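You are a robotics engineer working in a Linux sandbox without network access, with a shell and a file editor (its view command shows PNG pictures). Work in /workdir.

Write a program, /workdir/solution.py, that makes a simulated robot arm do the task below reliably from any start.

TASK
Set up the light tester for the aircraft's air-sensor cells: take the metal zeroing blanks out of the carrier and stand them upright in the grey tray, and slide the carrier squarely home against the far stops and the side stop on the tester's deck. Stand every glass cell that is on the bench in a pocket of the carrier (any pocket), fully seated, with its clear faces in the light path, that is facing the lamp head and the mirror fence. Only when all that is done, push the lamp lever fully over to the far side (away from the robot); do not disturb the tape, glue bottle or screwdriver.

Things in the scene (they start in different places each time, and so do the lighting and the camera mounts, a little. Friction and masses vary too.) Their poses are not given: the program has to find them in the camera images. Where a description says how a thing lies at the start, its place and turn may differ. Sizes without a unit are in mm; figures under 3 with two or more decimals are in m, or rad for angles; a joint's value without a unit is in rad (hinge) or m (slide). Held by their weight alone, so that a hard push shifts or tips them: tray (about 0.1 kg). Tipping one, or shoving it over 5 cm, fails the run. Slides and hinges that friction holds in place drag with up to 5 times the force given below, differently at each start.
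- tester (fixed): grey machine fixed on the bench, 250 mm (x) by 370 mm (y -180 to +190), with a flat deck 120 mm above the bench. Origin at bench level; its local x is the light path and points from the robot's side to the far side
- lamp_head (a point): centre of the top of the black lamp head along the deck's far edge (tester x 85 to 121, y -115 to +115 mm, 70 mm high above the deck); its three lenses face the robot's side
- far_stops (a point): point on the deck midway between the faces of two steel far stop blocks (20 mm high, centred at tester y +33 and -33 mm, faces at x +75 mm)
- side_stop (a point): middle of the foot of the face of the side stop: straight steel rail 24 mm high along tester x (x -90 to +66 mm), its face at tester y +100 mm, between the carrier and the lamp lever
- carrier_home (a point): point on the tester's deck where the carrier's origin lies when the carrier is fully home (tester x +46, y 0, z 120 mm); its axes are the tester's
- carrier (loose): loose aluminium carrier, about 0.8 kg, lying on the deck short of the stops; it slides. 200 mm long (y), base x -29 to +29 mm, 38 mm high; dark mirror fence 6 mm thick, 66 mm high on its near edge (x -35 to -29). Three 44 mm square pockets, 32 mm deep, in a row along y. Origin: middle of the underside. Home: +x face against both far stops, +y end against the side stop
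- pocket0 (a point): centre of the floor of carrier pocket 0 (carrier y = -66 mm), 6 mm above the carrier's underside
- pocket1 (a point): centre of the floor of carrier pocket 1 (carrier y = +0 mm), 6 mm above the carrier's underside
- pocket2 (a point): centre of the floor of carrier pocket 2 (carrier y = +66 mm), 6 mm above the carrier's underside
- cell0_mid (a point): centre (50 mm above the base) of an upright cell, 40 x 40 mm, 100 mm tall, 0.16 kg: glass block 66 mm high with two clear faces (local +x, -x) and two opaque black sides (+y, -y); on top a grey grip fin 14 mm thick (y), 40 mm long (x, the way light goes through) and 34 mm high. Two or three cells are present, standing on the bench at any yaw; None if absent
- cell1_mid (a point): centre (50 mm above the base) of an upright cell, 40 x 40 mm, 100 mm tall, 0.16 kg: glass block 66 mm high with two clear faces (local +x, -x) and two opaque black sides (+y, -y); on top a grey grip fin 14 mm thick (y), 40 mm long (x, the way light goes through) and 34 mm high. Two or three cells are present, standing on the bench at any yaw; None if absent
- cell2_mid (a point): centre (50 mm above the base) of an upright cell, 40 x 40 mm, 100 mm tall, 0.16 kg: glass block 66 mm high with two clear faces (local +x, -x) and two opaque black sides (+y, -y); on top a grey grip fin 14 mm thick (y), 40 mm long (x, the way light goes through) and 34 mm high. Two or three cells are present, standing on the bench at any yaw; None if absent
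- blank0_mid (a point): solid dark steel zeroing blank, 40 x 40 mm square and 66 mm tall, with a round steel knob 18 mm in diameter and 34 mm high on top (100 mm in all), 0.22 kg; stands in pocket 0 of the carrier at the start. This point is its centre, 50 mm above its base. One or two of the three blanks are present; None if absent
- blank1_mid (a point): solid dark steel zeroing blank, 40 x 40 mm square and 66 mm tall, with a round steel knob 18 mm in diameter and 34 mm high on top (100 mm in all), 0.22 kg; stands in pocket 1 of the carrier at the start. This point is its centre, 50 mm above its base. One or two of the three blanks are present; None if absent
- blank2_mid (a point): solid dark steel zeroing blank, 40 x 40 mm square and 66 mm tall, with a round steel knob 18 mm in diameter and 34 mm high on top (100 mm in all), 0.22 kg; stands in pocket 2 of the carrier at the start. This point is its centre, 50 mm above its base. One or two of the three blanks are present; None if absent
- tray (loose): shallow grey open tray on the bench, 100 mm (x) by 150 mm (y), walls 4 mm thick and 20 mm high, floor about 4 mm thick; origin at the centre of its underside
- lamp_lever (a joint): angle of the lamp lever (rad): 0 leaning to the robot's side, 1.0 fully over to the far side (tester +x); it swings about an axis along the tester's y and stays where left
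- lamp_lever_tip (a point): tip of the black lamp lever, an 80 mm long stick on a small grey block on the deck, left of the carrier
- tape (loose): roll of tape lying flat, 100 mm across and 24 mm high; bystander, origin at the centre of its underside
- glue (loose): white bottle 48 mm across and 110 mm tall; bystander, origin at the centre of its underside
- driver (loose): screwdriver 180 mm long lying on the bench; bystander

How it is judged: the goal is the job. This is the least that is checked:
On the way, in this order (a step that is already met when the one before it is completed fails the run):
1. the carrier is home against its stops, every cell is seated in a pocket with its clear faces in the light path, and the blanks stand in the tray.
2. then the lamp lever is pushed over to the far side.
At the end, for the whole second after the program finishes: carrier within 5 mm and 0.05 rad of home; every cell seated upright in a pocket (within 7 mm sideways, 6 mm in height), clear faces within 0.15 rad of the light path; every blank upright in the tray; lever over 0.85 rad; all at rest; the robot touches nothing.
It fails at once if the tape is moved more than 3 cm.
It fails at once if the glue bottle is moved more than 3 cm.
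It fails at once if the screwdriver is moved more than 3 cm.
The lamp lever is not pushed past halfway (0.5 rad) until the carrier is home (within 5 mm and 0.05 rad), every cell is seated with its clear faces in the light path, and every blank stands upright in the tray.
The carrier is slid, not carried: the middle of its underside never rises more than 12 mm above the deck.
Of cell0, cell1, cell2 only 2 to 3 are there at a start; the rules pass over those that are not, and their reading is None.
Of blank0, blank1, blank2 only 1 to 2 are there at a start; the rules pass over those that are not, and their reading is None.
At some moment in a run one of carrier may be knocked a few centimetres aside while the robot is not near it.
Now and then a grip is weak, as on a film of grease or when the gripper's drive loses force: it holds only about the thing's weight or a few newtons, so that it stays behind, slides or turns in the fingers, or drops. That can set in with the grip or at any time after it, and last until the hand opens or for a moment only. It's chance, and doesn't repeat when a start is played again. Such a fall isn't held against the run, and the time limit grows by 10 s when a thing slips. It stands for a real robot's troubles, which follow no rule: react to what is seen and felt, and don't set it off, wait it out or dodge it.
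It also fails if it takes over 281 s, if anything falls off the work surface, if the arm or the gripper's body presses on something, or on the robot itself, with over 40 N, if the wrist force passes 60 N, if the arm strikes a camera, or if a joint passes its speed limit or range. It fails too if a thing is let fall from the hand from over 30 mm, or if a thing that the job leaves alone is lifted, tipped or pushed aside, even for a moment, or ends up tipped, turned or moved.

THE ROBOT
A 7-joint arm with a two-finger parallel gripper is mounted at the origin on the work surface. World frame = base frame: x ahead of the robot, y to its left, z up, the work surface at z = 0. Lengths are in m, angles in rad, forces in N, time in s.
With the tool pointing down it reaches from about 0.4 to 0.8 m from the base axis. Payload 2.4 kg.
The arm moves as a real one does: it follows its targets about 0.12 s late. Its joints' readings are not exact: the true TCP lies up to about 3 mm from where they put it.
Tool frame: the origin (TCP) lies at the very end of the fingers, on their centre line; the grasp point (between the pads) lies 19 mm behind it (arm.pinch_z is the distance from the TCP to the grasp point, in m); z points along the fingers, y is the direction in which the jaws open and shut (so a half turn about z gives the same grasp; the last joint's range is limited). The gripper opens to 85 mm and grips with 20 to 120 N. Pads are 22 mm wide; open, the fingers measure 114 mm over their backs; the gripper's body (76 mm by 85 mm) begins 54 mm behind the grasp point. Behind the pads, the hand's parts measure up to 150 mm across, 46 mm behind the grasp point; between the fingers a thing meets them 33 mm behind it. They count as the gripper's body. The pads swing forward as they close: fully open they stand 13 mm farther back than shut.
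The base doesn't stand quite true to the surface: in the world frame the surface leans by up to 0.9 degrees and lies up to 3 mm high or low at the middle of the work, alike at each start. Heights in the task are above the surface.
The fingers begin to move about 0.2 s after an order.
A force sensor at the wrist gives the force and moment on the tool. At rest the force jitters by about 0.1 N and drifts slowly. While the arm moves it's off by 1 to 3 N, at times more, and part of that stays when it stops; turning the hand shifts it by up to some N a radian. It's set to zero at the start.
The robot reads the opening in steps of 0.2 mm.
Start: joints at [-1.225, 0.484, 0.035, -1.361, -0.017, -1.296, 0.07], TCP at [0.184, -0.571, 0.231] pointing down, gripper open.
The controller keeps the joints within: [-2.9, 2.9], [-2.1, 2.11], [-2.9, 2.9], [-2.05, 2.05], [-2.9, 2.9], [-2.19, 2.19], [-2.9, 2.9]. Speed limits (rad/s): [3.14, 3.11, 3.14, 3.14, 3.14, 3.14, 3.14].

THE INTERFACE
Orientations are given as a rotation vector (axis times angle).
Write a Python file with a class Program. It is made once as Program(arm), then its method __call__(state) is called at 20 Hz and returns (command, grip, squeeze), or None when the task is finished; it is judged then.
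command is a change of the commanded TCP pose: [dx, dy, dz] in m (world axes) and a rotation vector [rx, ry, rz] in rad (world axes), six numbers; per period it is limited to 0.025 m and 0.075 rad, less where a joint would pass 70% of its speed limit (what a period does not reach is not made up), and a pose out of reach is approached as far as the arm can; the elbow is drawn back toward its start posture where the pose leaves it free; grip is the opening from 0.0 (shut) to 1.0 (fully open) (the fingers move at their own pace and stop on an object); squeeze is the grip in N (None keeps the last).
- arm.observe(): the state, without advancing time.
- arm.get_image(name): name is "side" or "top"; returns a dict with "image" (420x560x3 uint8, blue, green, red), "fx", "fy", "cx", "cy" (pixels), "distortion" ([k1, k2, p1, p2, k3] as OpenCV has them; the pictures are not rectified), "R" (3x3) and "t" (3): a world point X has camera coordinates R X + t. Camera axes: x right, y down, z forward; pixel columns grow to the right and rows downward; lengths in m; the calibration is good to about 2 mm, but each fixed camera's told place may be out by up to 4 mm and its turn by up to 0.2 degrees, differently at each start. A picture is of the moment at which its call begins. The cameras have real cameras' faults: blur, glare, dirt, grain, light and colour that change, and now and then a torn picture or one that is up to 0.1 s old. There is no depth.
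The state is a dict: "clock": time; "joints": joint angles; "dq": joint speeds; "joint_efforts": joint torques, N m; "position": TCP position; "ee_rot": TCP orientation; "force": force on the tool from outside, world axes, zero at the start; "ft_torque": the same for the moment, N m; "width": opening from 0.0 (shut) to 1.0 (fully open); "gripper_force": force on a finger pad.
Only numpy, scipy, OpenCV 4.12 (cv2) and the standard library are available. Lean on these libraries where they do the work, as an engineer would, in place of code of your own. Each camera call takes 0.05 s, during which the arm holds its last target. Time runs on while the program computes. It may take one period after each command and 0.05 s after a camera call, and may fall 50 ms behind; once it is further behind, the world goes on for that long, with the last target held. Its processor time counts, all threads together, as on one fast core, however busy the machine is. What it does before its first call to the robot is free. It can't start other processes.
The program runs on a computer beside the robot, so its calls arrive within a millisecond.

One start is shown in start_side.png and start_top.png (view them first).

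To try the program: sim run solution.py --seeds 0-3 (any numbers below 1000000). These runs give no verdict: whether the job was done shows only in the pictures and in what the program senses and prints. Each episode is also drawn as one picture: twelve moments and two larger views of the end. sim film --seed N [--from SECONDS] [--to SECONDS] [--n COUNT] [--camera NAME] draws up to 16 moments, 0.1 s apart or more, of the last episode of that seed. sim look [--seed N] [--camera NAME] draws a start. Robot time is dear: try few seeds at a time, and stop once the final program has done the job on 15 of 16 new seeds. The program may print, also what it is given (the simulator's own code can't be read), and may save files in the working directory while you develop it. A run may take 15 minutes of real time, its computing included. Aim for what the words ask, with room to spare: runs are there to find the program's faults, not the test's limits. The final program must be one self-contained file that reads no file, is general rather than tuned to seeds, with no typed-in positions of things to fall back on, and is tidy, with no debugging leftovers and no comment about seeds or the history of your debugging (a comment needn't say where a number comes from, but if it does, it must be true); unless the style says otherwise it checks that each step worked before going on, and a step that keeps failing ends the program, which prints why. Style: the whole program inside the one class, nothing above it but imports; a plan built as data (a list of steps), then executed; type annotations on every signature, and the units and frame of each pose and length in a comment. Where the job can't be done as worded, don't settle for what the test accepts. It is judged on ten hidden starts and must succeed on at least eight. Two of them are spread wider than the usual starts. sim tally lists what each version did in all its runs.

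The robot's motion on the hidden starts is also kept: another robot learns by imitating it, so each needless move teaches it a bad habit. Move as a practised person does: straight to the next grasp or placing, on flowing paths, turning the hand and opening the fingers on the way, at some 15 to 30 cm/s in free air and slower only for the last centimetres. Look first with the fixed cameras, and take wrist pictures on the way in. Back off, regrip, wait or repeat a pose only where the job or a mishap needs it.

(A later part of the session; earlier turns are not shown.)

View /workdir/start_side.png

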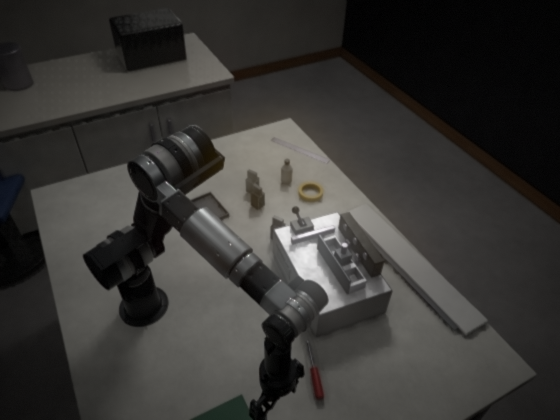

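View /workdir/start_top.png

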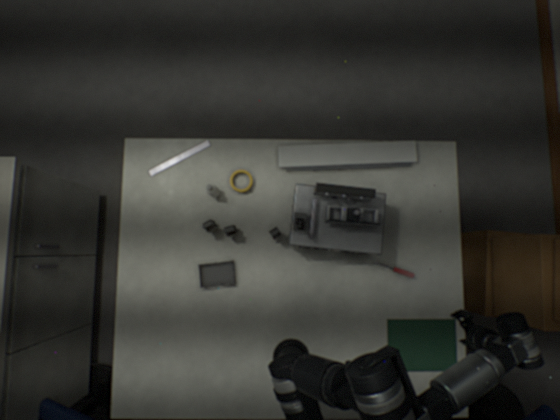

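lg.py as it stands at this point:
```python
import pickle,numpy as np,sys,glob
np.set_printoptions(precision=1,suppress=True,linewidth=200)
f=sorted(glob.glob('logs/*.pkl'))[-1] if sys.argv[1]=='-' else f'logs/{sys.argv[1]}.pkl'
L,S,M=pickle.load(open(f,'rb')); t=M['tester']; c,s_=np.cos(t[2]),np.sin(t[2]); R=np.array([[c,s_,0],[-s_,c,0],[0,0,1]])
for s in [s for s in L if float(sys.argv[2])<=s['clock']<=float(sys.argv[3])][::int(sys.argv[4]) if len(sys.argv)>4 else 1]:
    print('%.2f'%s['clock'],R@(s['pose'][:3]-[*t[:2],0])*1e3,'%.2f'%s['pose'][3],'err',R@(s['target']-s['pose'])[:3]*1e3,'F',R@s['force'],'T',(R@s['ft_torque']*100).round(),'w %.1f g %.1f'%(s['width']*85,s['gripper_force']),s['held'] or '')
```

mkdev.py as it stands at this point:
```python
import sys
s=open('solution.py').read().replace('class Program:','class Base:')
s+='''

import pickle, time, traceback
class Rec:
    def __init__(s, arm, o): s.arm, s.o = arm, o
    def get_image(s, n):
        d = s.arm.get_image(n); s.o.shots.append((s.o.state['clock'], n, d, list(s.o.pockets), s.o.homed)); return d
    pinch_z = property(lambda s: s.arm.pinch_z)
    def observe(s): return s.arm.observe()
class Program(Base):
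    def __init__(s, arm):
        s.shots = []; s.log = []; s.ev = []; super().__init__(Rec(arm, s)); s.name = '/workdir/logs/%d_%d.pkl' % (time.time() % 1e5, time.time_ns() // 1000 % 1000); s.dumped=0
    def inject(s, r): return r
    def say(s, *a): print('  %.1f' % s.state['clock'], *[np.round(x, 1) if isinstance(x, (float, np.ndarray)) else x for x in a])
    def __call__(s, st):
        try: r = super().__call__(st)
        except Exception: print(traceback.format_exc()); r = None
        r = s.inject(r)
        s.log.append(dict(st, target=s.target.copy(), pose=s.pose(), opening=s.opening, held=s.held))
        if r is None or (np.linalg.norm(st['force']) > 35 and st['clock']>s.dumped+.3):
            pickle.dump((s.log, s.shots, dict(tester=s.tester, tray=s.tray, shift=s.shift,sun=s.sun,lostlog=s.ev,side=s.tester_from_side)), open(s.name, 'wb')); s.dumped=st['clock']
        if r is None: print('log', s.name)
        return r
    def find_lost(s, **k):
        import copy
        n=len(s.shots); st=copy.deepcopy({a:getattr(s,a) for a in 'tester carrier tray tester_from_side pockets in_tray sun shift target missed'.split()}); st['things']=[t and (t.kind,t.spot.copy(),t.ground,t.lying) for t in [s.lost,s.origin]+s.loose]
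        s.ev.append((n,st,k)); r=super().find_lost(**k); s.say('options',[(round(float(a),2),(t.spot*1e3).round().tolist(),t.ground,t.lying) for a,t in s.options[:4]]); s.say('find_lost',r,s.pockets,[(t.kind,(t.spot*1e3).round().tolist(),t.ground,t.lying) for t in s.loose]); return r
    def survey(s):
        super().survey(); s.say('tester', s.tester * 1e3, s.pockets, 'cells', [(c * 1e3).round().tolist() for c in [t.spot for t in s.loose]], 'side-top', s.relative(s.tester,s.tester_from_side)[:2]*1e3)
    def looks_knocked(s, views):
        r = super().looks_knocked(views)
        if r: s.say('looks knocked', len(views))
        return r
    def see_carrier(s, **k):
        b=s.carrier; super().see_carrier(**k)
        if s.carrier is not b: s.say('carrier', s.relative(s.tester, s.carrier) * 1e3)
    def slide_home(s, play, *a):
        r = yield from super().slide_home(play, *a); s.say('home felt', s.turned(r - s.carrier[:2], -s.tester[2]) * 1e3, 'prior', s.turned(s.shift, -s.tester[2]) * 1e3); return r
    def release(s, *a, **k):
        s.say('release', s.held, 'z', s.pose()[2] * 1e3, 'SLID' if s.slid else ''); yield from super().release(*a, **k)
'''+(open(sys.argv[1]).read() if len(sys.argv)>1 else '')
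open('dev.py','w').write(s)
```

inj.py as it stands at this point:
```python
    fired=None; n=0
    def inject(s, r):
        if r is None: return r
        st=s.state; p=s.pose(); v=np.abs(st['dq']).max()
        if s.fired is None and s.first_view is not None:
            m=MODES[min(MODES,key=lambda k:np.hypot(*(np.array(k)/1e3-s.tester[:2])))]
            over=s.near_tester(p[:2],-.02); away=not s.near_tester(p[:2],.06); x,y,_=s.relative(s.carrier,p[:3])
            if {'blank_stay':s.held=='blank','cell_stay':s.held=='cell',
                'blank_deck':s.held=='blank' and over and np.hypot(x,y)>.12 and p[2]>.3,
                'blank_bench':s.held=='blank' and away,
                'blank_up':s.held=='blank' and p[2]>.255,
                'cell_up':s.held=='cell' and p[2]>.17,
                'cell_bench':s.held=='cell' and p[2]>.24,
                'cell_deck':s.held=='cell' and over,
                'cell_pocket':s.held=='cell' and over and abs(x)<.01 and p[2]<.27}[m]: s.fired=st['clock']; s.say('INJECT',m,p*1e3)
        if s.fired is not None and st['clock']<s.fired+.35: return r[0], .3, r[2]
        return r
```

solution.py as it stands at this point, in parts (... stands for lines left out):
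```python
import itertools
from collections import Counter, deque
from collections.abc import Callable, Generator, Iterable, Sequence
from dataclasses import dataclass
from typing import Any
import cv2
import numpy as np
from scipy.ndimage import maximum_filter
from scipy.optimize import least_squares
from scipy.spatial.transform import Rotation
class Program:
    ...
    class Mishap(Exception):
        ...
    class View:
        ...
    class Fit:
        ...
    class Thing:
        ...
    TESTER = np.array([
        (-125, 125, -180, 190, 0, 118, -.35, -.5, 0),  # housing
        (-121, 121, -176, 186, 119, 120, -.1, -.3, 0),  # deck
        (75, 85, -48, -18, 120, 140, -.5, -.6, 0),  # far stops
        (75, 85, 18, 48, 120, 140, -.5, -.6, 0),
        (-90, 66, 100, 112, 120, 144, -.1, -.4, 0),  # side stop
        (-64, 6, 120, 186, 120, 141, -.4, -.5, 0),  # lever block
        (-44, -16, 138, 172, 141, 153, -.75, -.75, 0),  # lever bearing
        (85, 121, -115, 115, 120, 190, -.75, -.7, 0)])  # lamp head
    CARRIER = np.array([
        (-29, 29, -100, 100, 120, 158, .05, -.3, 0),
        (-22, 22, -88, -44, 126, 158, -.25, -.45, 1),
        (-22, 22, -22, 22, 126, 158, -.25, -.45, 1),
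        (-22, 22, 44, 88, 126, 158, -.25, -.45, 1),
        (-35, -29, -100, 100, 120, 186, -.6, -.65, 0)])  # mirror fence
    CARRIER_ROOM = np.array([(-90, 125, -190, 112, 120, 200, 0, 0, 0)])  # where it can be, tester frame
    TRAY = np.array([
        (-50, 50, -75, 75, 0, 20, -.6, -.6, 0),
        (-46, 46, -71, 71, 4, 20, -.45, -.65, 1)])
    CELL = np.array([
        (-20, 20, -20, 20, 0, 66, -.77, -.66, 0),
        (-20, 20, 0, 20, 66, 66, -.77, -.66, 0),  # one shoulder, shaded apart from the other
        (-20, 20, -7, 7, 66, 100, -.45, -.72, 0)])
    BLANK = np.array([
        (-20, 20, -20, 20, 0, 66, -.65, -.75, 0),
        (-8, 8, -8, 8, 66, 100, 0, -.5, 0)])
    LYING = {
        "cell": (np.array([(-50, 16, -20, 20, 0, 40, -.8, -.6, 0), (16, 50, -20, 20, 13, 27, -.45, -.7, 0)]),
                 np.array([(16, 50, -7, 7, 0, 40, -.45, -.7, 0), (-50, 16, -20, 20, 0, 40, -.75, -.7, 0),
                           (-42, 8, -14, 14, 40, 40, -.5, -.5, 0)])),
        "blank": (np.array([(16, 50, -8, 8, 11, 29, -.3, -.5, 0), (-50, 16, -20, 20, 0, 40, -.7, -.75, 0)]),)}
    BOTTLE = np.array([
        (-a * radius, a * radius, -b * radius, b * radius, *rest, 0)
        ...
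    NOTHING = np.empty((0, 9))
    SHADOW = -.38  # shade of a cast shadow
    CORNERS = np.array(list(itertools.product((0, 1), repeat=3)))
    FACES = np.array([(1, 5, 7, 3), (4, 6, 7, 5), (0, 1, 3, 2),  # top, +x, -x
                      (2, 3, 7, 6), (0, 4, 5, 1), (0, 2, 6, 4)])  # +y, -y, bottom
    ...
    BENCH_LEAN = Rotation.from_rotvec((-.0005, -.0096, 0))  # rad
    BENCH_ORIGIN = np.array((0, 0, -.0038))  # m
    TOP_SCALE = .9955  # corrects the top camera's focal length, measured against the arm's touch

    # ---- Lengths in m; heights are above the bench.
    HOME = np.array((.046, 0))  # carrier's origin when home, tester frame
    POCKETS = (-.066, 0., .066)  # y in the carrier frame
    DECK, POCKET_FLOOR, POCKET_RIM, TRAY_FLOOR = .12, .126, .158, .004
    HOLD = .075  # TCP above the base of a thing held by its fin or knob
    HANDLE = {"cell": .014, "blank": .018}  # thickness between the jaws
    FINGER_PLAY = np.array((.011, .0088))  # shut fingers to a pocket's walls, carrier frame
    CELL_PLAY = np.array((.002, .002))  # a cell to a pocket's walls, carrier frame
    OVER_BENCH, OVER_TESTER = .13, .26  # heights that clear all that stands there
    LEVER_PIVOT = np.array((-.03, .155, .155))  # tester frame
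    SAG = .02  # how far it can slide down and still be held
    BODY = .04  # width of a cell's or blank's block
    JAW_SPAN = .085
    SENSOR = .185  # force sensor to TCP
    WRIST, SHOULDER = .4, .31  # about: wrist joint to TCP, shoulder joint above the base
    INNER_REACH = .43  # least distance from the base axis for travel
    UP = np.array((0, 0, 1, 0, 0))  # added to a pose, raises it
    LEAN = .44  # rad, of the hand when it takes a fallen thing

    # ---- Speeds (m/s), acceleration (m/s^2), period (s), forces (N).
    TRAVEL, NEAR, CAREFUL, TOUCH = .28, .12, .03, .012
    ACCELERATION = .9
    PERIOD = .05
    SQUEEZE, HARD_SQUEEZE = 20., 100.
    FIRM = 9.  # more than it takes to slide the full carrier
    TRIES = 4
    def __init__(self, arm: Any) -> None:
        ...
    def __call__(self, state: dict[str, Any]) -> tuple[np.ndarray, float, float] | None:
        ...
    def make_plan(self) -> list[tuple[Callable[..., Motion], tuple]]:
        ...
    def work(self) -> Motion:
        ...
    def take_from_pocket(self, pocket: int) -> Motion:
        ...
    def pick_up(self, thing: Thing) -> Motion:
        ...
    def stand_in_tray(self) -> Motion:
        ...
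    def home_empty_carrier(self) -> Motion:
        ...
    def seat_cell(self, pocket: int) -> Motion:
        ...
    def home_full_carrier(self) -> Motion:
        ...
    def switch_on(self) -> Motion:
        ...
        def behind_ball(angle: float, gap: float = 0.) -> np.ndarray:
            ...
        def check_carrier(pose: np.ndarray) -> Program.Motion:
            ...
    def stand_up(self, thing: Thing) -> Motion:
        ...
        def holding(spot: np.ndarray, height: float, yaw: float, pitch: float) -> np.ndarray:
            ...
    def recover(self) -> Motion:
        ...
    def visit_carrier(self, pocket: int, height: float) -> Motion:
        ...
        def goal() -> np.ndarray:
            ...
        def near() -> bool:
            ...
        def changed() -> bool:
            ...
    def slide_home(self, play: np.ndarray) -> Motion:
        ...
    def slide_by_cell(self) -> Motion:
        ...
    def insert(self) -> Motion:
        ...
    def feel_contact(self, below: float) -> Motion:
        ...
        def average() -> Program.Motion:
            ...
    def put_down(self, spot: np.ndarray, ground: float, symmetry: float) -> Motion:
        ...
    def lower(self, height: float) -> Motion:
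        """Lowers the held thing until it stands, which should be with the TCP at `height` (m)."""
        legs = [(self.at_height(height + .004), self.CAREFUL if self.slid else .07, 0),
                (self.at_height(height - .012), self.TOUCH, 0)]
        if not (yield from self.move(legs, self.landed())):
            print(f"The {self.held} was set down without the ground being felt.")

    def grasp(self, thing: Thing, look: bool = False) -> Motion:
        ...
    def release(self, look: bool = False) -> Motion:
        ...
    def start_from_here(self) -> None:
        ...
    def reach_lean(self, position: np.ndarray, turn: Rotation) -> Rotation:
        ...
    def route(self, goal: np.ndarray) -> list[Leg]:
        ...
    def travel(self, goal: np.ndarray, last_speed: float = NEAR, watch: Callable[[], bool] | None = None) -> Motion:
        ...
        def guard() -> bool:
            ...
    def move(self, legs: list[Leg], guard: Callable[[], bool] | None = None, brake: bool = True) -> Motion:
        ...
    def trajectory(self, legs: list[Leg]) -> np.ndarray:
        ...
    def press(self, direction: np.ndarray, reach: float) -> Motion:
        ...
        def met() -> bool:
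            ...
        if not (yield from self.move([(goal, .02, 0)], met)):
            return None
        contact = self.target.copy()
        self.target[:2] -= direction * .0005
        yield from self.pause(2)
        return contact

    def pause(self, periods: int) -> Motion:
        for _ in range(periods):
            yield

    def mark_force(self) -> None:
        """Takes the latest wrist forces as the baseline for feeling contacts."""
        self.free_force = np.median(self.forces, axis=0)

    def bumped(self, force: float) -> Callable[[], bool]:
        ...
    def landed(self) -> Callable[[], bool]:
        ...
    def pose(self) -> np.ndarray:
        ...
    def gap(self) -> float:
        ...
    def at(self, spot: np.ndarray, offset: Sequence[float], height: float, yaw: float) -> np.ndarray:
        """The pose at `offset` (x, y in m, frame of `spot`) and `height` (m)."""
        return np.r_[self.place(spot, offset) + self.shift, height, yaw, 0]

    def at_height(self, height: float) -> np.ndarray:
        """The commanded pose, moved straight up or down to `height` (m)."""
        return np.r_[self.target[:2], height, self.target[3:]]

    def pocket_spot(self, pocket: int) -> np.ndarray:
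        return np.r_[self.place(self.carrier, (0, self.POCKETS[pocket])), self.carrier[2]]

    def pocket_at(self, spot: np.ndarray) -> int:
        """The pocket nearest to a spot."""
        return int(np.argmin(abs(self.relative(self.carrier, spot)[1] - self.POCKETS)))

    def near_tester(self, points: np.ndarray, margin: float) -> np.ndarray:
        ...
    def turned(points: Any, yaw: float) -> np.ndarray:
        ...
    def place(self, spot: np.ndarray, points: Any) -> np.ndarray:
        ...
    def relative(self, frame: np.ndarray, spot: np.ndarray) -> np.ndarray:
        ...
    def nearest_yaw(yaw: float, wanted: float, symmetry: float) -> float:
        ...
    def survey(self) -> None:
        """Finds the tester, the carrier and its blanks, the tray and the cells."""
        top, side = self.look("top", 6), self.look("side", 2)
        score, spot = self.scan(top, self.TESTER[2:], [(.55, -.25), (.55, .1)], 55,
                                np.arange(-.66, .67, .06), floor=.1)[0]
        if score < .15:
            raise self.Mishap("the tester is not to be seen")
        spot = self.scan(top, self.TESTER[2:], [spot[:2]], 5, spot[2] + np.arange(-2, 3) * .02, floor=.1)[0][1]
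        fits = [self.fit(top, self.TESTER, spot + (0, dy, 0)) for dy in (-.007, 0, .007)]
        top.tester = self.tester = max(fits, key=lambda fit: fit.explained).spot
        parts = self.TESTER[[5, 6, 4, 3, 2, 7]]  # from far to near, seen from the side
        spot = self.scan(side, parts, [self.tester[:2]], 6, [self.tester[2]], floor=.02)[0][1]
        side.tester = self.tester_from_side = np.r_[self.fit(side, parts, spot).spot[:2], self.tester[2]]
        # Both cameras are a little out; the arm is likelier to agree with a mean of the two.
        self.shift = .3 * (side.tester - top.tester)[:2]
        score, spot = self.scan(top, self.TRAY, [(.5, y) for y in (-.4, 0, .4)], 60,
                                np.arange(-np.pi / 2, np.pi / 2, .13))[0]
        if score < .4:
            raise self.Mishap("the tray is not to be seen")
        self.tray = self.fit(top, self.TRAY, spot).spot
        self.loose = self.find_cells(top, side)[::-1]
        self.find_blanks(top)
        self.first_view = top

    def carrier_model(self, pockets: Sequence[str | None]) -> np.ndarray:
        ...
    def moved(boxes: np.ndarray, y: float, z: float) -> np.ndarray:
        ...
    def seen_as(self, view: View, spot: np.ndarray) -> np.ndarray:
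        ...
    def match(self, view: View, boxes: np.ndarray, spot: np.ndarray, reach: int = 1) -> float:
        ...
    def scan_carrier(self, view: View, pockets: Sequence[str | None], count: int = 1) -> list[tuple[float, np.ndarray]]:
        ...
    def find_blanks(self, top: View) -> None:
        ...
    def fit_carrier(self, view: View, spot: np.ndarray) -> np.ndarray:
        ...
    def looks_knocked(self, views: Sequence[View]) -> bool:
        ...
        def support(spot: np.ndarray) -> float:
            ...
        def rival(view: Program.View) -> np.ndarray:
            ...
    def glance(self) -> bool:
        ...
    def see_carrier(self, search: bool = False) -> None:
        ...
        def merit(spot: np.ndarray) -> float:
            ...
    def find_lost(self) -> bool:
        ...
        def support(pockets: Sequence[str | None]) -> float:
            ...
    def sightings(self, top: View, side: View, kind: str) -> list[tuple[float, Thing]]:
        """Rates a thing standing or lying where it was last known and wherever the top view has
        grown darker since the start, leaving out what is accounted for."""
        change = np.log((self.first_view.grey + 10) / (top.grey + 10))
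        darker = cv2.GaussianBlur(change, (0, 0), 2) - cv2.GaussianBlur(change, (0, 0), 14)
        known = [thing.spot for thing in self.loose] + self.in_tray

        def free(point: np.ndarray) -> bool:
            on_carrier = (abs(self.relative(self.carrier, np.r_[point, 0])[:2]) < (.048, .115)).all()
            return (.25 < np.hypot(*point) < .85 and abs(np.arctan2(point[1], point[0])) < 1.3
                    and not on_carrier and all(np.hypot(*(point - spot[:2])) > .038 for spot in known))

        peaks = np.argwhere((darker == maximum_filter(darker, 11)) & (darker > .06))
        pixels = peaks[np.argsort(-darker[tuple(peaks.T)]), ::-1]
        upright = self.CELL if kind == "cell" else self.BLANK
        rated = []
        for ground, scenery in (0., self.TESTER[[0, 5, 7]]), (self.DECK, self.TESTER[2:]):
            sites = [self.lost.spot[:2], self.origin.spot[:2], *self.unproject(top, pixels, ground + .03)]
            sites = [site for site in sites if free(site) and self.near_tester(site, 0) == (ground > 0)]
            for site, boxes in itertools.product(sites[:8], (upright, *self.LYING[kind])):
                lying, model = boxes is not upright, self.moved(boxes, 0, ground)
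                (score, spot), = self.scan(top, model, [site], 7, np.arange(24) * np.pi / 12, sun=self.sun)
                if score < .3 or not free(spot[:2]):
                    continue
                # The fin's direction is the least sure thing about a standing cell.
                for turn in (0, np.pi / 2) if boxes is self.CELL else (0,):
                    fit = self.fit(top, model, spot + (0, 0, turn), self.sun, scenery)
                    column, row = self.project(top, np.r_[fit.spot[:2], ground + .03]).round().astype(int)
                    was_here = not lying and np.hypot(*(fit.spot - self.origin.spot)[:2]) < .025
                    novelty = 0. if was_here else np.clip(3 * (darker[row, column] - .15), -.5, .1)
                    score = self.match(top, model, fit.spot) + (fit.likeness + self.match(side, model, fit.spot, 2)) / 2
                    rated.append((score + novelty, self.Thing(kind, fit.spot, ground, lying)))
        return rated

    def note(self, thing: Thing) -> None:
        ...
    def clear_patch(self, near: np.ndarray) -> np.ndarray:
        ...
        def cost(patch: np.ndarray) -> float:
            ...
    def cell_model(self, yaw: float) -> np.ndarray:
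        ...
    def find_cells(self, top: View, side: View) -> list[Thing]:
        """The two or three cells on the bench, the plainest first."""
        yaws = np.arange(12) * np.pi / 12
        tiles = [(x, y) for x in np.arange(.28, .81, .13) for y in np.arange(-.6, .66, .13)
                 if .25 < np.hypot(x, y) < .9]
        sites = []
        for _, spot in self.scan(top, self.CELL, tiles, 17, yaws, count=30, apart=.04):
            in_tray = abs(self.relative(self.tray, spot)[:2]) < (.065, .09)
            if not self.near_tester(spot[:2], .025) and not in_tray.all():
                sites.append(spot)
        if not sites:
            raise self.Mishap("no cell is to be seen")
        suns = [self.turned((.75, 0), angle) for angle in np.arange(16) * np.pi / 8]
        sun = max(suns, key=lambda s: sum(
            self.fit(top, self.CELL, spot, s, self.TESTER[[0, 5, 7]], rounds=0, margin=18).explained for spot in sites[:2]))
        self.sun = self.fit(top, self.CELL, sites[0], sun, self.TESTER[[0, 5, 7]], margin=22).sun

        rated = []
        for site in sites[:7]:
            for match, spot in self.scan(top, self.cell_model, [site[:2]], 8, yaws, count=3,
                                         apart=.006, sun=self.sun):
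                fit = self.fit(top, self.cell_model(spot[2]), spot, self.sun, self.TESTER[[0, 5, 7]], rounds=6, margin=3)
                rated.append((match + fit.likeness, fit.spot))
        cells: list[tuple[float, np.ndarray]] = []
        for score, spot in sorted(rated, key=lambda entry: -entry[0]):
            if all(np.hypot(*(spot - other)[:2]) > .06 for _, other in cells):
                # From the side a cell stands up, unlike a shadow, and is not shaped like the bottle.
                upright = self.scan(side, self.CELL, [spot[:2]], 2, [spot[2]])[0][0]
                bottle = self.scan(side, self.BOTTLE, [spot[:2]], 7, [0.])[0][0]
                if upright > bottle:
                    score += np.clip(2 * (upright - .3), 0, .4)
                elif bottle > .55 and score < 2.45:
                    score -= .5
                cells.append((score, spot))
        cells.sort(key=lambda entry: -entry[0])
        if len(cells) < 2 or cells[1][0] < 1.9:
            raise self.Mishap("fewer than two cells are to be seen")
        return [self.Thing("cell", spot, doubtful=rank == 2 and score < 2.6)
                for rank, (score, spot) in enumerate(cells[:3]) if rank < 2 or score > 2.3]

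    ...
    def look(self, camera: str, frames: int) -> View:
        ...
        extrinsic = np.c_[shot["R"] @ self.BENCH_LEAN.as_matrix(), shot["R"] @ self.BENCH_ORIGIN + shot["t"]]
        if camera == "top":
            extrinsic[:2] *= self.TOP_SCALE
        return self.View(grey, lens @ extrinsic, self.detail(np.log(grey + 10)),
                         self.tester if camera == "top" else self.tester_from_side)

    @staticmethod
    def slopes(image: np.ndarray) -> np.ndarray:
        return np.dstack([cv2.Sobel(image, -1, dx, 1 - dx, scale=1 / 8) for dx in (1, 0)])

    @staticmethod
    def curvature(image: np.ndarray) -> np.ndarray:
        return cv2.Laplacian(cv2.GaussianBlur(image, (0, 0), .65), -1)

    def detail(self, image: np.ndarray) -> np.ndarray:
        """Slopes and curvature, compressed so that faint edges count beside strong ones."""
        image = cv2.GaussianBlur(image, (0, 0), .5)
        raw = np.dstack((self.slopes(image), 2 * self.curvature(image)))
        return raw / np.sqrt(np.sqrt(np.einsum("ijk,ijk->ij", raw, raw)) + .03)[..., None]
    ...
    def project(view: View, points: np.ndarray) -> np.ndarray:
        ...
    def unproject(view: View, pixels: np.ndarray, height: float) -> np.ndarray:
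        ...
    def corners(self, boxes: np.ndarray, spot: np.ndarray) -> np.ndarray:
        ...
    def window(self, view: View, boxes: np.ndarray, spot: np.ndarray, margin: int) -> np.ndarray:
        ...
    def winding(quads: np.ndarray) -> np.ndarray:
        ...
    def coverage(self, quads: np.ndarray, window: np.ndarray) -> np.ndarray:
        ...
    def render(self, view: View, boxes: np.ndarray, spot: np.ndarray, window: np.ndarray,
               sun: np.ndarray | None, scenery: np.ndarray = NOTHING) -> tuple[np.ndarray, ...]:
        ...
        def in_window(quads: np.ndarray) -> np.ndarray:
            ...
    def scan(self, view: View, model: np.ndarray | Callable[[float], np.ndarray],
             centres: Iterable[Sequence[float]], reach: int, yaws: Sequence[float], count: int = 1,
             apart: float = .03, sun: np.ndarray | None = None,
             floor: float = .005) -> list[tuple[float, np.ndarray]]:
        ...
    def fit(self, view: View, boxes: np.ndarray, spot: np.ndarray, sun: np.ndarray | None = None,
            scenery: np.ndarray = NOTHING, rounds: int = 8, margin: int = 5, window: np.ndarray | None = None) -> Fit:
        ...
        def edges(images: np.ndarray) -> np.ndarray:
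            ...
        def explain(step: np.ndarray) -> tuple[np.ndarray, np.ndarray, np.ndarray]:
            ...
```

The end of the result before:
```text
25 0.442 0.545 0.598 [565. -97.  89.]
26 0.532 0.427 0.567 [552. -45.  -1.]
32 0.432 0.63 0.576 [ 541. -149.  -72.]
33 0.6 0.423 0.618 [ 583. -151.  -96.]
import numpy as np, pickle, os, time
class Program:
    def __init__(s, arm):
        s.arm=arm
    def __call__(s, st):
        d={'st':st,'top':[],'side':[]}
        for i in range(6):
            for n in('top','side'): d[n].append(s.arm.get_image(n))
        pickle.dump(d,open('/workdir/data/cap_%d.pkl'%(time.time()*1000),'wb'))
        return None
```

```bash
cd /workdir && python3 mkdev.py && sim run dev.py --seeds 30-33
```

```text
seed 30: ran (40.45 s, 2.4 s of it while the program computed)
  peaks (forces smoothed over 0.04 s; joint_speed as a share of its limit): {'wrist_N': 13.37, 'joint_speed': 0.38}
  printed:
      0.0 tester [ 583.4 -147.    43.8] ['blank', None, None] cells [[515.0, 150.0, 1870.0], [604.0, 322.0, 1619.0]] side-top [ 0.6 -2. ]
      10.5 release blank z 79.2 
      10.6 carrier [  14.6  -28.4 -119. ]
      17.1 home felt [ 1.2 -0.6] prior [0.3 0.7]
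      25.1 release cell z 201.0 
      34.0 release cell z 201.4 
    Done: blanks in the tray, cells seated, carrier home, lamp on.
    log /workdir/logs/24166_646.pkl
seed 31: ran (53.58 s, 3.32 s of it while the program computed)
  peaks (forces smoothed over 0.04 s; joint_speed as a share of its limit): {'wrist_N': 15.62, 'joint_speed': 0.26}
  printed:
      0.0 tester [557.4 -62.1 -17.2] [None, 'blank', None] cells [[515.0, 241.0, 2715.0], [553.0, 422.0, 1257.0], [475.0, 310.0, 582.0]] side-top [-15.3  -6.4]
      10.4 release blank z 79.3 
      10.5 carrier [ 11.9 -54.6 -96.8]
      17.1 home felt [-5.6 -3.5] prior [-4.5 -1.2]
      24.8 release cell z 201.6 
      33.7 release cell z 201.1 
      38.9 looks knocked 1
      38.9 looks knocked 2
      38.9 carrier [33.2 -7.5 -3.5]
    rim 0.0013 [18. -3.] [-3.  0.]
    rim 0.0009 [14. -5.] [-6.  0.]
      47.1 home felt [-5.8 -2.5] prior [-5.6 -3.5]
      47.1 release None z 201.4 
    Done: blanks in the tray, cells seated, carrier home, lamp on.
    log /workdir/logs/24166_369.pkl
seed 32: ran (48.98 s, 2.42 s of it while the program computed)
  peaks (forces smoothed over 0.04 s; joint_speed as a share of its limit): {'wrist_N': 23.73, 'joint_speed': 0.28}
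  printed:
      0.0 tester [ 541.2 -149.1  -71.5] ['blank', None, 'blank'] cells [[462.0, 455.0, 2097.0], [562.0, 287.0, 1442.0]] side-top [ 0.8 -4.1]
      10.4 release blank z 79.3 
      10.4 carrier [ 10.4 -20.2  59.5]
      17.1 release blank z 83.6 
      17.2 carrier [ 10.4 -20.2  55.5]
      23.4 home felt [ 0.2 -7.1] prior [ 0.6 -6.9]
    rim 0.0 [23.  2.] [-3.  0.]
      33.8 release cell z 200.8 
      42.5 release cell z 201.3 
    Done: blanks in the tray, cells seated, carrier home, lamp on.
    log /workdir/logs/24166_531.pkl
seed 33: ran (50.38 s, 3.08 s of it while the program computed)
  peaks (forces smoothed over 0.04 s; joint_speed as a share of its limit): {'wrist_N': 13.48, 'joint_speed': 0.34}
  printed:
      0.0 tester [ 583.1 -150.6  -96.5] [None, 'blank', 'blank'] cells [[583.0, 290.0, 1675.0], [415.0, 82.0, 2480.0]] side-top [-1.1 -4.9]
      10.7 release blank z 79.4 
      10.8 carrier [  7.4 -43.    8.1]
      13.5 looks knocked 1
      13.5 looks knocked 2
      13.5 carrier [ 37.3 -42.6  47.3]
      19.7 release blank z 78.4 
      19.8 carrier [ 37.1 -43.4  61.2]
      26.6 home felt [ 0.4 -0.7] prior [-0.4  0.3]
    rim 0.0006 [22. -2.] [-3.  0.]
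      36.2 release cell z 200.1 
      43.9 release cell z 201.5 
    Done: blanks in the tray, cells seated, carrier home, lamp on.
    log /workdir/logs/24166_689.pkl
seed 30 drawn, picture: /workdir/pics/film_83_30.png
seed 31 drawn, picture: /workdir/pics/film_83_31.png
seed 32 drawn, picture: /workdir/pics/film_83_32.png
seed 33 drawn, picture: /workdir/pics/film_83_33.png
4 run
```

```bash
cd /workdir && python3 lg.py 24166_531 16.3 17.8; python3 - <<'E'
import pickle,glob,numpy as np
for f in sorted(glob.glob('logs/2[34]*.pkl')):
    L,S,M=pickle.load(open(f,'rb')); t=M['tester'][2]; R=np.array([[np.cos(t),np.sin(t)],[-np.sin(t),np.cos(t)]]); o=[]
    for i in range(40,len(L)):
        if L[i-1]['held']=='cell' and not L[i]['held'] and abs(L[i]['pose'][2]-.2)<.005:
            a=next(j for j in range(i,0,-1) if L[j]['pose'][2]>.2345); b=next(j for j in range(i,0,-1) if L[j]['pose'][2]>.205)
            o.append((R@(np.mean([s['force'] for s in L[b-2:b+1]],0)-np.mean([s['force'] for s in L[a-2:a+1]],0))[:2]).round(1).tolist())
    print(f,o)
E
```

View /workdir/pics/film_83_32.png

```text
16.32 [-203.   338.   178.1] 0.16 err [ -0.   -0.9 -46.3] F [ 1.7  1.4 -1.7] T [6. 6. 5.] w 16.9 g 20.1 blank
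16.38 [-203.6  338.8  164.3] 0.16 err [  0.5  -1.7 -42.5] F [ 1.8  0.4 -2.3] T [5. 5. 5.] w 16.9 g 20.1 blank
16.43 [-203.7  338.6  150.8] 0.16 err [  0.7  -1.4 -36.8] F [ 1.8  1.3 -1.7] T [4. 0. 5.] w 16.9 g 20.0 blank
16.48 [-204.1  337.6  138.3] 0.16 err [  1.   -0.5 -29.9] F [ 2.4  1.2 -2. ] T [-1.  3.  5.] w 16.9 g 20.0 blank
16.52 [-204.2  336.7  127.6] 0.16 err [  1.2   0.5 -22.5] F [ 2.1  0.8 -3.1] T [-5.  1.  4.] w 16.9 g 20.0 blank
16.57 [-204.2  336.7  118.9] 0.16 err [  1.2   0.4 -14.9] F [ 2.4  0.6 -3.1] T [-1. -1.  4.] w 16.9 g 20.0 blank
16.62 [-204.3  337.2  112.3] 0.16 err [ 1.3 -0.  -9.5] F [ 2.4  1.5 -2.9] T [ 3. -3.  4.] w 16.9 g 20.0 blank
16.68 [-204.6  337.3  107.8] 0.16 err [ 1.5 -0.2 -8. ] F [ 2.4  1.3 -3.3] T [ 3. -1.  5.] w 16.9 g 20.0 blank
16.73 [-204.6  337.2  105.2] 0.16 err [ 1.6 -0.1 -8.8] F [ 1.6  1.2 -2.4] T [ 2. -1.  4.] w 16.9 g 20.0 blank
16.77 [-204.4  337.   103.3] 0.16 err [  1.4   0.1 -10.4] F [ 2.   1.  -1.9] T [ 0. -0.  4.] w 16.9 g 20.0 blank
16.82 [-203.9  337.   101.2] 0.16 err [  0.8   0.1 -11.7] F [ 2.1  1.7 -1.7] T [ 1. -3.  5.] w 16.9 g 20.0 blank
16.88 [-203.4  337.1   98.4] 0.16 err [  0.4   0.  -12.3] F [ 1.9  1.5 -2.3] T [ 3. -4.  4.] w 16.9 g 20.1 blank
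16.93 [-203.2  337.2   95. ] 0.16 err [  0.1  -0.  -11.4] F [ 2.2  1.5 -2.3] T [ 2. -4.  5.] w 16.9 g 20.1 blank
16.98 [-203.1  337.2   91.3] 0.16 err [ 0.1 -0.  -8.7] F [ 2.1  1.3 -2.1] T [ 3. -4.  5.] w 16.9 g 20.1 blank
17.02 [-203.2  337.1   87.8] 0.16 err [ 0.2  0.1 -5.7] F [ 2.4  0.9 -2.5] T [ 3. -5.  4.] w 16.9 g 20.0 blank
17.07 [-203.4  336.9   84.9] 0.16 err [ 0.3  0.3 -3.5] F [ 2.8  1.3 -2.5] T [ 3. -3.  5.] w 16.9 g 20.0 blank
17.12 [-203.5  336.5   83.6] 0.16 err [0. 0. 0.] F [-1.5 -2.7 27.9] T [-79.  94.   6.] w 16.9 g 22.8 
17.18 [-202.7  336.5   83.7] 0.16 err [-0.8  0.  -0.1] F [-0.9 -1.5 23.6] T [-53.  93.   6.] w 16.9 g 22.4 
17.32 [-202.7  336.7   83.9] 0.16 err [-0.8 -0.1 -0.3] F [-0.  -0.5 10.4] T [-27.  53.   6.] w 16.9 g 21.2 
17.38 [-202.7  336.9   83.8] 0.16 err [-0.8 -0.4 -0.3] F [2.3 1.1 0.1] T [ 1. -2.  4.] w 22.9 g 0.0 
17.43 [-202.8  337.    83.8] 0.16 err [-0.7 -0.5  0.9] F [2.5 1.2 0.1] T [ 2. -2.  4.] w 30.3 g 0.0 
17.48 [-202.9  337.    83.9] 0.16 err [-0.6 -0.5  4.1] F [2.4 1.3 0.2] T [ 2. -1.  4.] w 37.4 g 0.0 
17.52 [-203.   336.9   83.9] 0.16 err [-0.5 -0.4  9.6] F [ 2.4  1.2 -0.3] T [ 1. -2.  4.] w 38.8 g 0.0 
17.57 [-203.1  336.8   84.7] 0.16 err [-0.4 -0.2 16.5] F [ 2.3  1.3 -0.6] T [ 3. -3.  4.] w 39.0 g 0.0 
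17.62 [-203.6  336.4   87.1] 0.16 err [ 0.2  0.  24. ] F [ 2.4  0.9 -0.7] T [ 2. -2.  4.] w 39.0 g 0.0 
17.68 [-203.9  336.1   91.8] 0.16 err [ 1.4 -1.2 30.8] F [ 2.1  0.8 -0.9] T [ 2. -2.  4.] w 39.0 g 0.0 
17.73 [-204.2  335.9   98.7] 0.16 err [ 3.6 -4.3 34.7] F [ 1.8  1.3 -0.8] T [ 2. -1.  4.] w 39.0 g 0.0 
17.77 [-204.2  335.6  107.8] 0.16 err [ 6.6 -9.1 36. ] F [ 2.3  1.9 -0.5] T [3. 2. 5.] w 39.0 g 0.0 
logs/23463_593.pkl [[-0.2, -0.1], [0.2, -0.0]]
logs/23463_768.pkl [[-0.4, 0.1], [-0.2, -0.1]]
logs/23463_83.pkl [[-0.2, 0.0], [-0.0, 0.0], [-0.2, 0.1]]
logs/23604_208.pkl []
logs/23604_624.pkl [[0.2, -0.0]]
logs/23604_855.pkl []
logs/23604_989.pkl []
logs/23914_175.pkl []
logs/23914_22.pkl [[-0.5, -0.0], [0.1, -0.1]]
logs/23914_267.pkl []
logs/23914_401.pkl [[0.1, 0.2], [-0.1, 0.1]]
logs/24166_369.pkl [[0.2, 0.1], [-0.2, 0.1], [-0.2, -0.2]]
logs/24166_531.pkl [[0.2, -0.1], [-0.2, 0.0]]
logs/24166_646.pkl [[1.1, 0.0], [-0.0, -0.4]]
logs/24166_689.pkl [[-0.0, 0.2], [-0.2, -0.1]]
```

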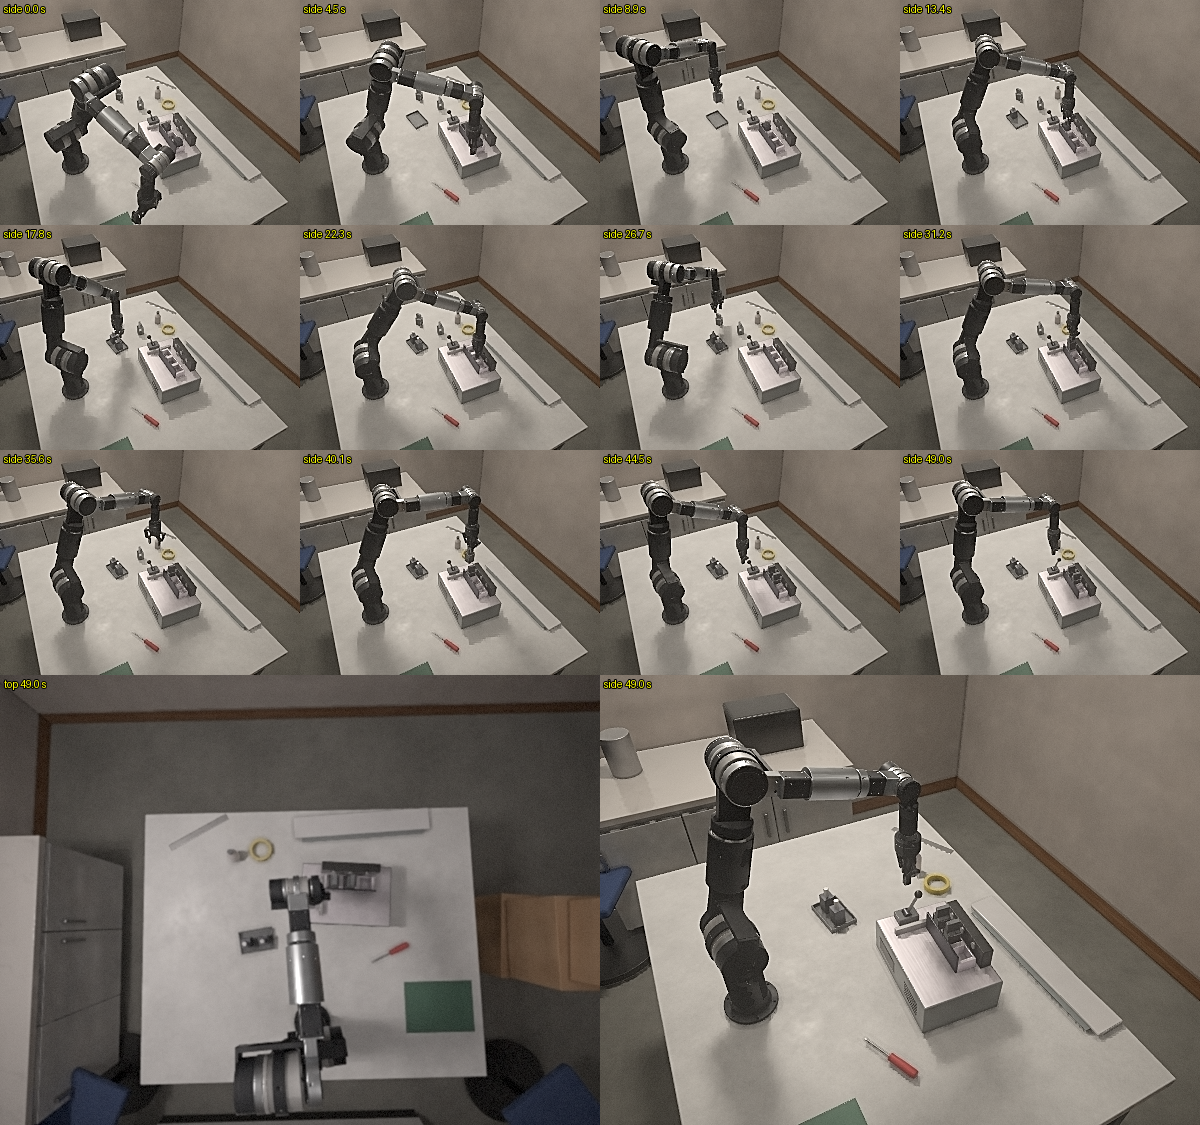

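```bash
cd /workdir && python3 - <<'E'
exec(open('ed.py').read())
import re
s=re.sub(r' *print\("rim".*\n','',s)
s=re.sub(r' *self\.options = .*\n','',s)
rep('np.array((.011, .0088))','np.array((.0118, .0088))')
rep('self.at_height(height + .004), self.CAREFUL if','self.at_height(height + .006), self.CAREFUL if')
rep('''    SAG = .02  # how far it can slide down and still be held
''','')
rep('''    HANDLE = {''','''    SAG = .02  # how far it can slide down and still be held
    HANDLE = {''')
rep('''    JAW_SPAN = .085
''','''    JAW_SPAN = .085  # gap between the fully open pads
''')
rep('''    TRIES = 4
''','''    TRIES = 4  # failures of one step that end the program
''')
rep('''        sun = max(suns, key=lambda s: sum(
            self.fit(top, self.CELL, spot, s, self.TESTER[[0, 5, 7]], rounds=0, margin=18).explained for spot in sites[:2]))''','''        sun = max(suns, key=lambda s: sum(
            self.fit(top, self.CELL, spot, s, self.BEHIND_BENCH, rounds=0, margin=18).explained for spot in sites[:2]))''')
s=s.replace('self.TESTER[[0, 5, 7]]','self.BEHIND_BENCH').replace('self.TESTER[2:]','self.DECK_PARTS').replace('BEHIND_BENCH','TESTER_BULK')
rep('''    CARRIER = np.array([''','''    TESTER_BULK, DECK_PARTS = TESTER[[0, 5, 7]], TESTER[2:]  # scenery for things on the bench, on the deck
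    CARRIER = np.array([''')
rep('''    LYING = {
''','''    LYING = {  # a cell lies on a black or on a clear face
''')
rep('''    def pause(self, periods: int) -> Motion:
''','''    def pause(self, periods: int) -> Motion:
        """Holds the commanded pose."""
''')
rep('''    def pocket_spot(self, pocket: int) -> np.ndarray:
''','''    def pocket_spot(self, pocket: int) -> np.ndarray:
        """The spot of a pocket's centre."""
''')
rep('''    def slopes(image: np.ndarray) -> np.ndarray:
''','''    def slopes(image: np.ndarray) -> np.ndarray:
        """Change of brightness per pixel, across and down."""
''')
rep('''    def curvature(image: np.ndarray) -> np.ndarray:
''','''    def curvature(image: np.ndarray) -> np.ndarray:
        """Brings out thin lines and small blobs."""
''')
save()
s=open('mkdev.py').read()
rep("s.say('options',[(round(float(a),2),(t.spot*1e3).round().tolist(),t.ground,t.lying) for a,t in s.options[:4]]); ","")
rep("    def survey(s):","    def feel_contact(s,b):\n        r=yield from super().feel_contact(b); s.say('rim',r*1e3); return r\n    def survey(s):")
open('mkdev.py','w').write(s)
E
awk 'length>120{print FILENAME": "FNR": "$0}' solution.py; python3 -m pyflakes solution.py 2>&1 | head
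sed -i "s/if s.fired is not None and st\['clock'\]<s.fired+.35/if s.fired is not None and st['clock']<s.fired+.15/" inj.py
python3 mkdev.py inj.py && echo "MODES={(539,-132):'blank_deck',(597,-123):'cell_stay',(524,-113):'cell_up',(556,-234):'blank_bench'}" >> dev.py && sim run dev.py --seeds 4-7
```

```text
solution.py: 381:         yield from self.move([(back, self.NEAR, .02), (back + .09 * self.UP, self.TRAVEL, .03), (above, self.TRAVEL, 0)])
solution.py: 1211:         fine = (real * model * outline).sum() / np.sqrt((real ** 2 * outline).sum() * (model ** 2 * outline).sum() + 1e-6)
seed 4: ran (49.95 s, 4.75 s of it while the program computed)
  peaks (forces smoothed over 0.04 s; joint_speed as a share of its limit): {'wrist_N': 15.61, 'joint_speed': 0.24}
  printed:
      0.0 tester [ 597.7 -124.1 -170.2] [None, None, 'blank'] cells [[691.0, 199.0, 675.0], [430.0, 88.0, 1314.0]] side-top [ -2.9 -12.2]
      10.3 release blank z 79.3 
      10.3 carrier [   9.9  -45.1 -101.8]
      16.9 home felt [ 2.1 -6. ] prior [-0.9 -4.2]
      20.2 INJECT cell_stay [6.918e+02 1.922e+02 7.500e+01 6.751e+02 6.000e-01]
    20.7 s, seat_cell: the cell slipped out of the fingers
      24.2 find_lost True [None, None, None] [('cell', [691.0, 197.0, 624.0], 0.0, False), ('cell', [430.0, 88.0, 1314.0], 0.0, False)]
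      35.1 release cell z 199.9 
      43.5 release cell z 201.5 
    Done: blanks in the tray, cells seated, carrier home, lamp on.
    log /workdir/logs/24261_659.pkl
seed 5: ran (77.81 s, 5.91 s of it while the program computed)
  peaks (forces smoothed over 0.04 s; joint_speed as a share of its limit): {'wrist_N': 44.89, 'joint_speed': 0.41}
  printed:
      0.0 tester [ 539.  -132.4  -90. ] ['blank', 'blank', None] cells [[352.0, 256.0, 960.0], [548.0, 425.0, 2387.0]] side-top [-3.8  0.5]
      7.8 INJECT blank_deck [ 505.2  -46.4  335.6 -106.3    0.8]
    8.3 s, stand_in_tray: the blank slipped out of the fingers
      11.6 carrier [  -7.9  -42.3 -132.7]
      11.6 find_lost True [None, 'blank', None] [('blank', [571.0, 116.0, 1270.0], 0.0, True), ('cell', [352.0, 256.0, 960.0], 0.0, False), ('cell', [548.0, 425.0, 2387.0], 0.0, False)]
      27.7 release blank z 39.3 
      33.0 carrier [  31.3  -48.7 -137.4]
      33.0 find_lost True [None, 'blank', None] [('blank', [353.0, 438.0, 736.0], 0.0, False), ('cell', [352.0, 256.0, 960.0], 0.0, False), ('cell', [548.0, 425.0, 2387.0], 0.0, False)]
      40.9 release blank z 78.4 
      40.9 carrier [  31.3  -48.7 -137.9]
      47.8 release blank z 93.7 
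      47.9 carrier [  30.7  -48.3 -139.4]
      54.2 home felt [-1.  -0.5] prior [-1.2 -0.5]
      62.5 release cell z 201.5 
      71.4 release cell z 200.3 
    Done: blanks in the tray, cells seated, carrier home, lamp on.
    log /workdir/logs/24261_10.pkl
seed 6: ran (109.55 s, 9.2 s of it while the program computed)
  peaks (forces smoothed over 0.04 s; joint_speed as a share of its limit): {'wrist_N': 23.94, 'joint_speed': 0.37}
  printed:
      0.0 tester [ 556.5 -234.8  -45.5] ['blank', 'blank', None] cells [[350.0, 297.0, 451.0], [488.0, 378.0, 1077.0], [539.0, 227.0, 2985.0]] side-top [3.5 0.1]
      8.2 INJECT blank_bench [481.2  29.  328.8 -75.8  -0.9]
    8.7 s, stand_in_tray: the blank slipped out of the fingers
      11.8 carrier [ 19.5 -17.1 -73.1]
      11.8 find_lost True [None, 'blank', None] [('blank', [435.0, 55.0, 937.0], 0.0, True), ('cell', [350.0, 297.0, 451.0], 0.0, False), ('cell', [488.0, 378.0, 1077.0], 0.0, False), ('cell', [539.0, 227.0, 2985.0], 0.0, False)]
      24.1 release blank z 72.5 
      29.4 carrier [ 19.4 -17.  -72.3]
      29.4 find_lost True [None, 'blank', None] [('blank', [179.0, 479.0, 1167.0], 0.0, False), ('cell', [350.0, 297.0, 451.0], 0.0, False), ('cell', [488.0, 378.0, 1077.0], 0.0, False), ('cell', [539.0, 227.0, 2985.0], 0.0, False)]
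    33.5 s, pick_up: the hand ran into something
      36.3 carrier [ 19.5 -17.2 -71.1]
      36.3 find_lost True [None, 'blank', None] [('blank', [230.0, 494.0, 1042.0], 0.0, True), ('cell', [350.0, 297.0, 451.0], 0.0, False), ('cell', [488.0, 378.0, 1077.0], 0.0, False), ('cell', [539.0, 227.0, 2985.0], 0.0, False)]
      47.3 release blank z 37.4 
      51.8 carrier [ 19.5 -17.2 -72.3]
      51.8 find_lost True [None, 'blank', None] [('blank', [240.0, 638.0, 1192.0], 0.0, False), ('cell', [350.0, 297.0, 451.0], 0.0, False), ('cell', [488.0, 378.0, 1077.0], 0.0, False), ('cell', [539.0, 227.0, 2985.0], 0.0, False)]
      59.8 release blank z 78.4 
      59.8 carrier [ 19.4 -17.  -74.2]
      69.3 release blank z 78.5 
      69.3 carrier [ 19.3 -17.1 -73.3]
      76.1 home felt [-0.9 -2.2] prior [ 1. -0.]
      85.2 release cell z 203.9 
      94.9 release cell z 201.2 
      102.9 release cell z 201.2 
    Done: blanks in the tray, cells seated, carrier home, lamp on.
    log /workdir/logs/24261_269.pkl
seed 7: ran (74.74 s, 12.59 s of it while the program computed)
  peaks (forces smoothed over 0.04 s; joint_speed as a share of its limit): {'wrist_N': 34.91, 'joint_speed': 0.41}
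  printed:
      0.0 tester [ 524.1 -113.5 -108.9] ['blank', None, 'blank'] cells [[660.0, 222.0, 2478.0], [437.0, 444.0, 2362.0], [528.0, 293.0, 795.0]] side-top [-4.9  2.2]
      10.1 release blank z 81.5 
      10.1 carrier [ -1.  -27.7  97.8]
      17.0 release blank z 78.8 
      17.0 looks knocked 2
      17.0 carrier [-53.2 -18.6  86.5]
      24.3 home felt [-1.9 -0.7] prior [-1.5  1. ]
      28.1 INJECT cell_up [ 6.578e+02  2.193e+02  1.799e+02 -6.594e+02  3.000e-01]
    28.6 s, seat_cell: the cell slipped out of the fingers
      32.5 find_lost True [None, None, None] [('cell', [366.0, 184.0, 3040.0], 0.004, True), ('cell', [437.0, 444.0, 2362.0], 0.0, False), ('cell', [528.0, 293.0, 795.0], 0.0, False)]
    39.9 s, stand_up: the fingers landed beside the fallen cell
      43.5 find_lost True [None, None, None] [('cell', [366.0, 184.0, 3049.0], 0.004, True), ('cell', [437.0, 444.0, 2362.0], 0.0, False), ('cell', [528.0, 293.0, 795.0], 0.0, False)]
    51.1 s, stand_up: the fingers landed beside the fallen cell
      54.6 find_lost True [None, None, None] [('cell', [693.0, 243.0, 1049.0], 0.0, True), ('cell', [437.0, 444.0, 2362.0], 0.0, False), ('cell', [528.0, 293.0, 795.0], 0.0, False)]
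    62.0 s, stand_up: the fingers landed beside the fallen cell
      65.9 find_lost True [None, None, None] [('cell', [693.0, 243.0, 1048.0], 0.0, True), ('cell', [437.0, 444.0, 2362.0], 0.0, False), ('cell', [528.0, 293.0, 795.0], 0.0, False)]
    73.4 s, stand_up: the fingers landed beside the fallen cell
    Stopping: stand_up has failed 4 times.
    log /workdir/logs/24261_721.pkl
seed 4 drawn, picture: /workdir/pics/film_87_4.png
seed 5 drawn, picture: /workdir/pics/film_87_5.png
seed 6 drawn, picture: /workdir/pics/film_87_6.png
seed 7 drawn, picture: /workdir/pics/film_87_7.png
4 run
```

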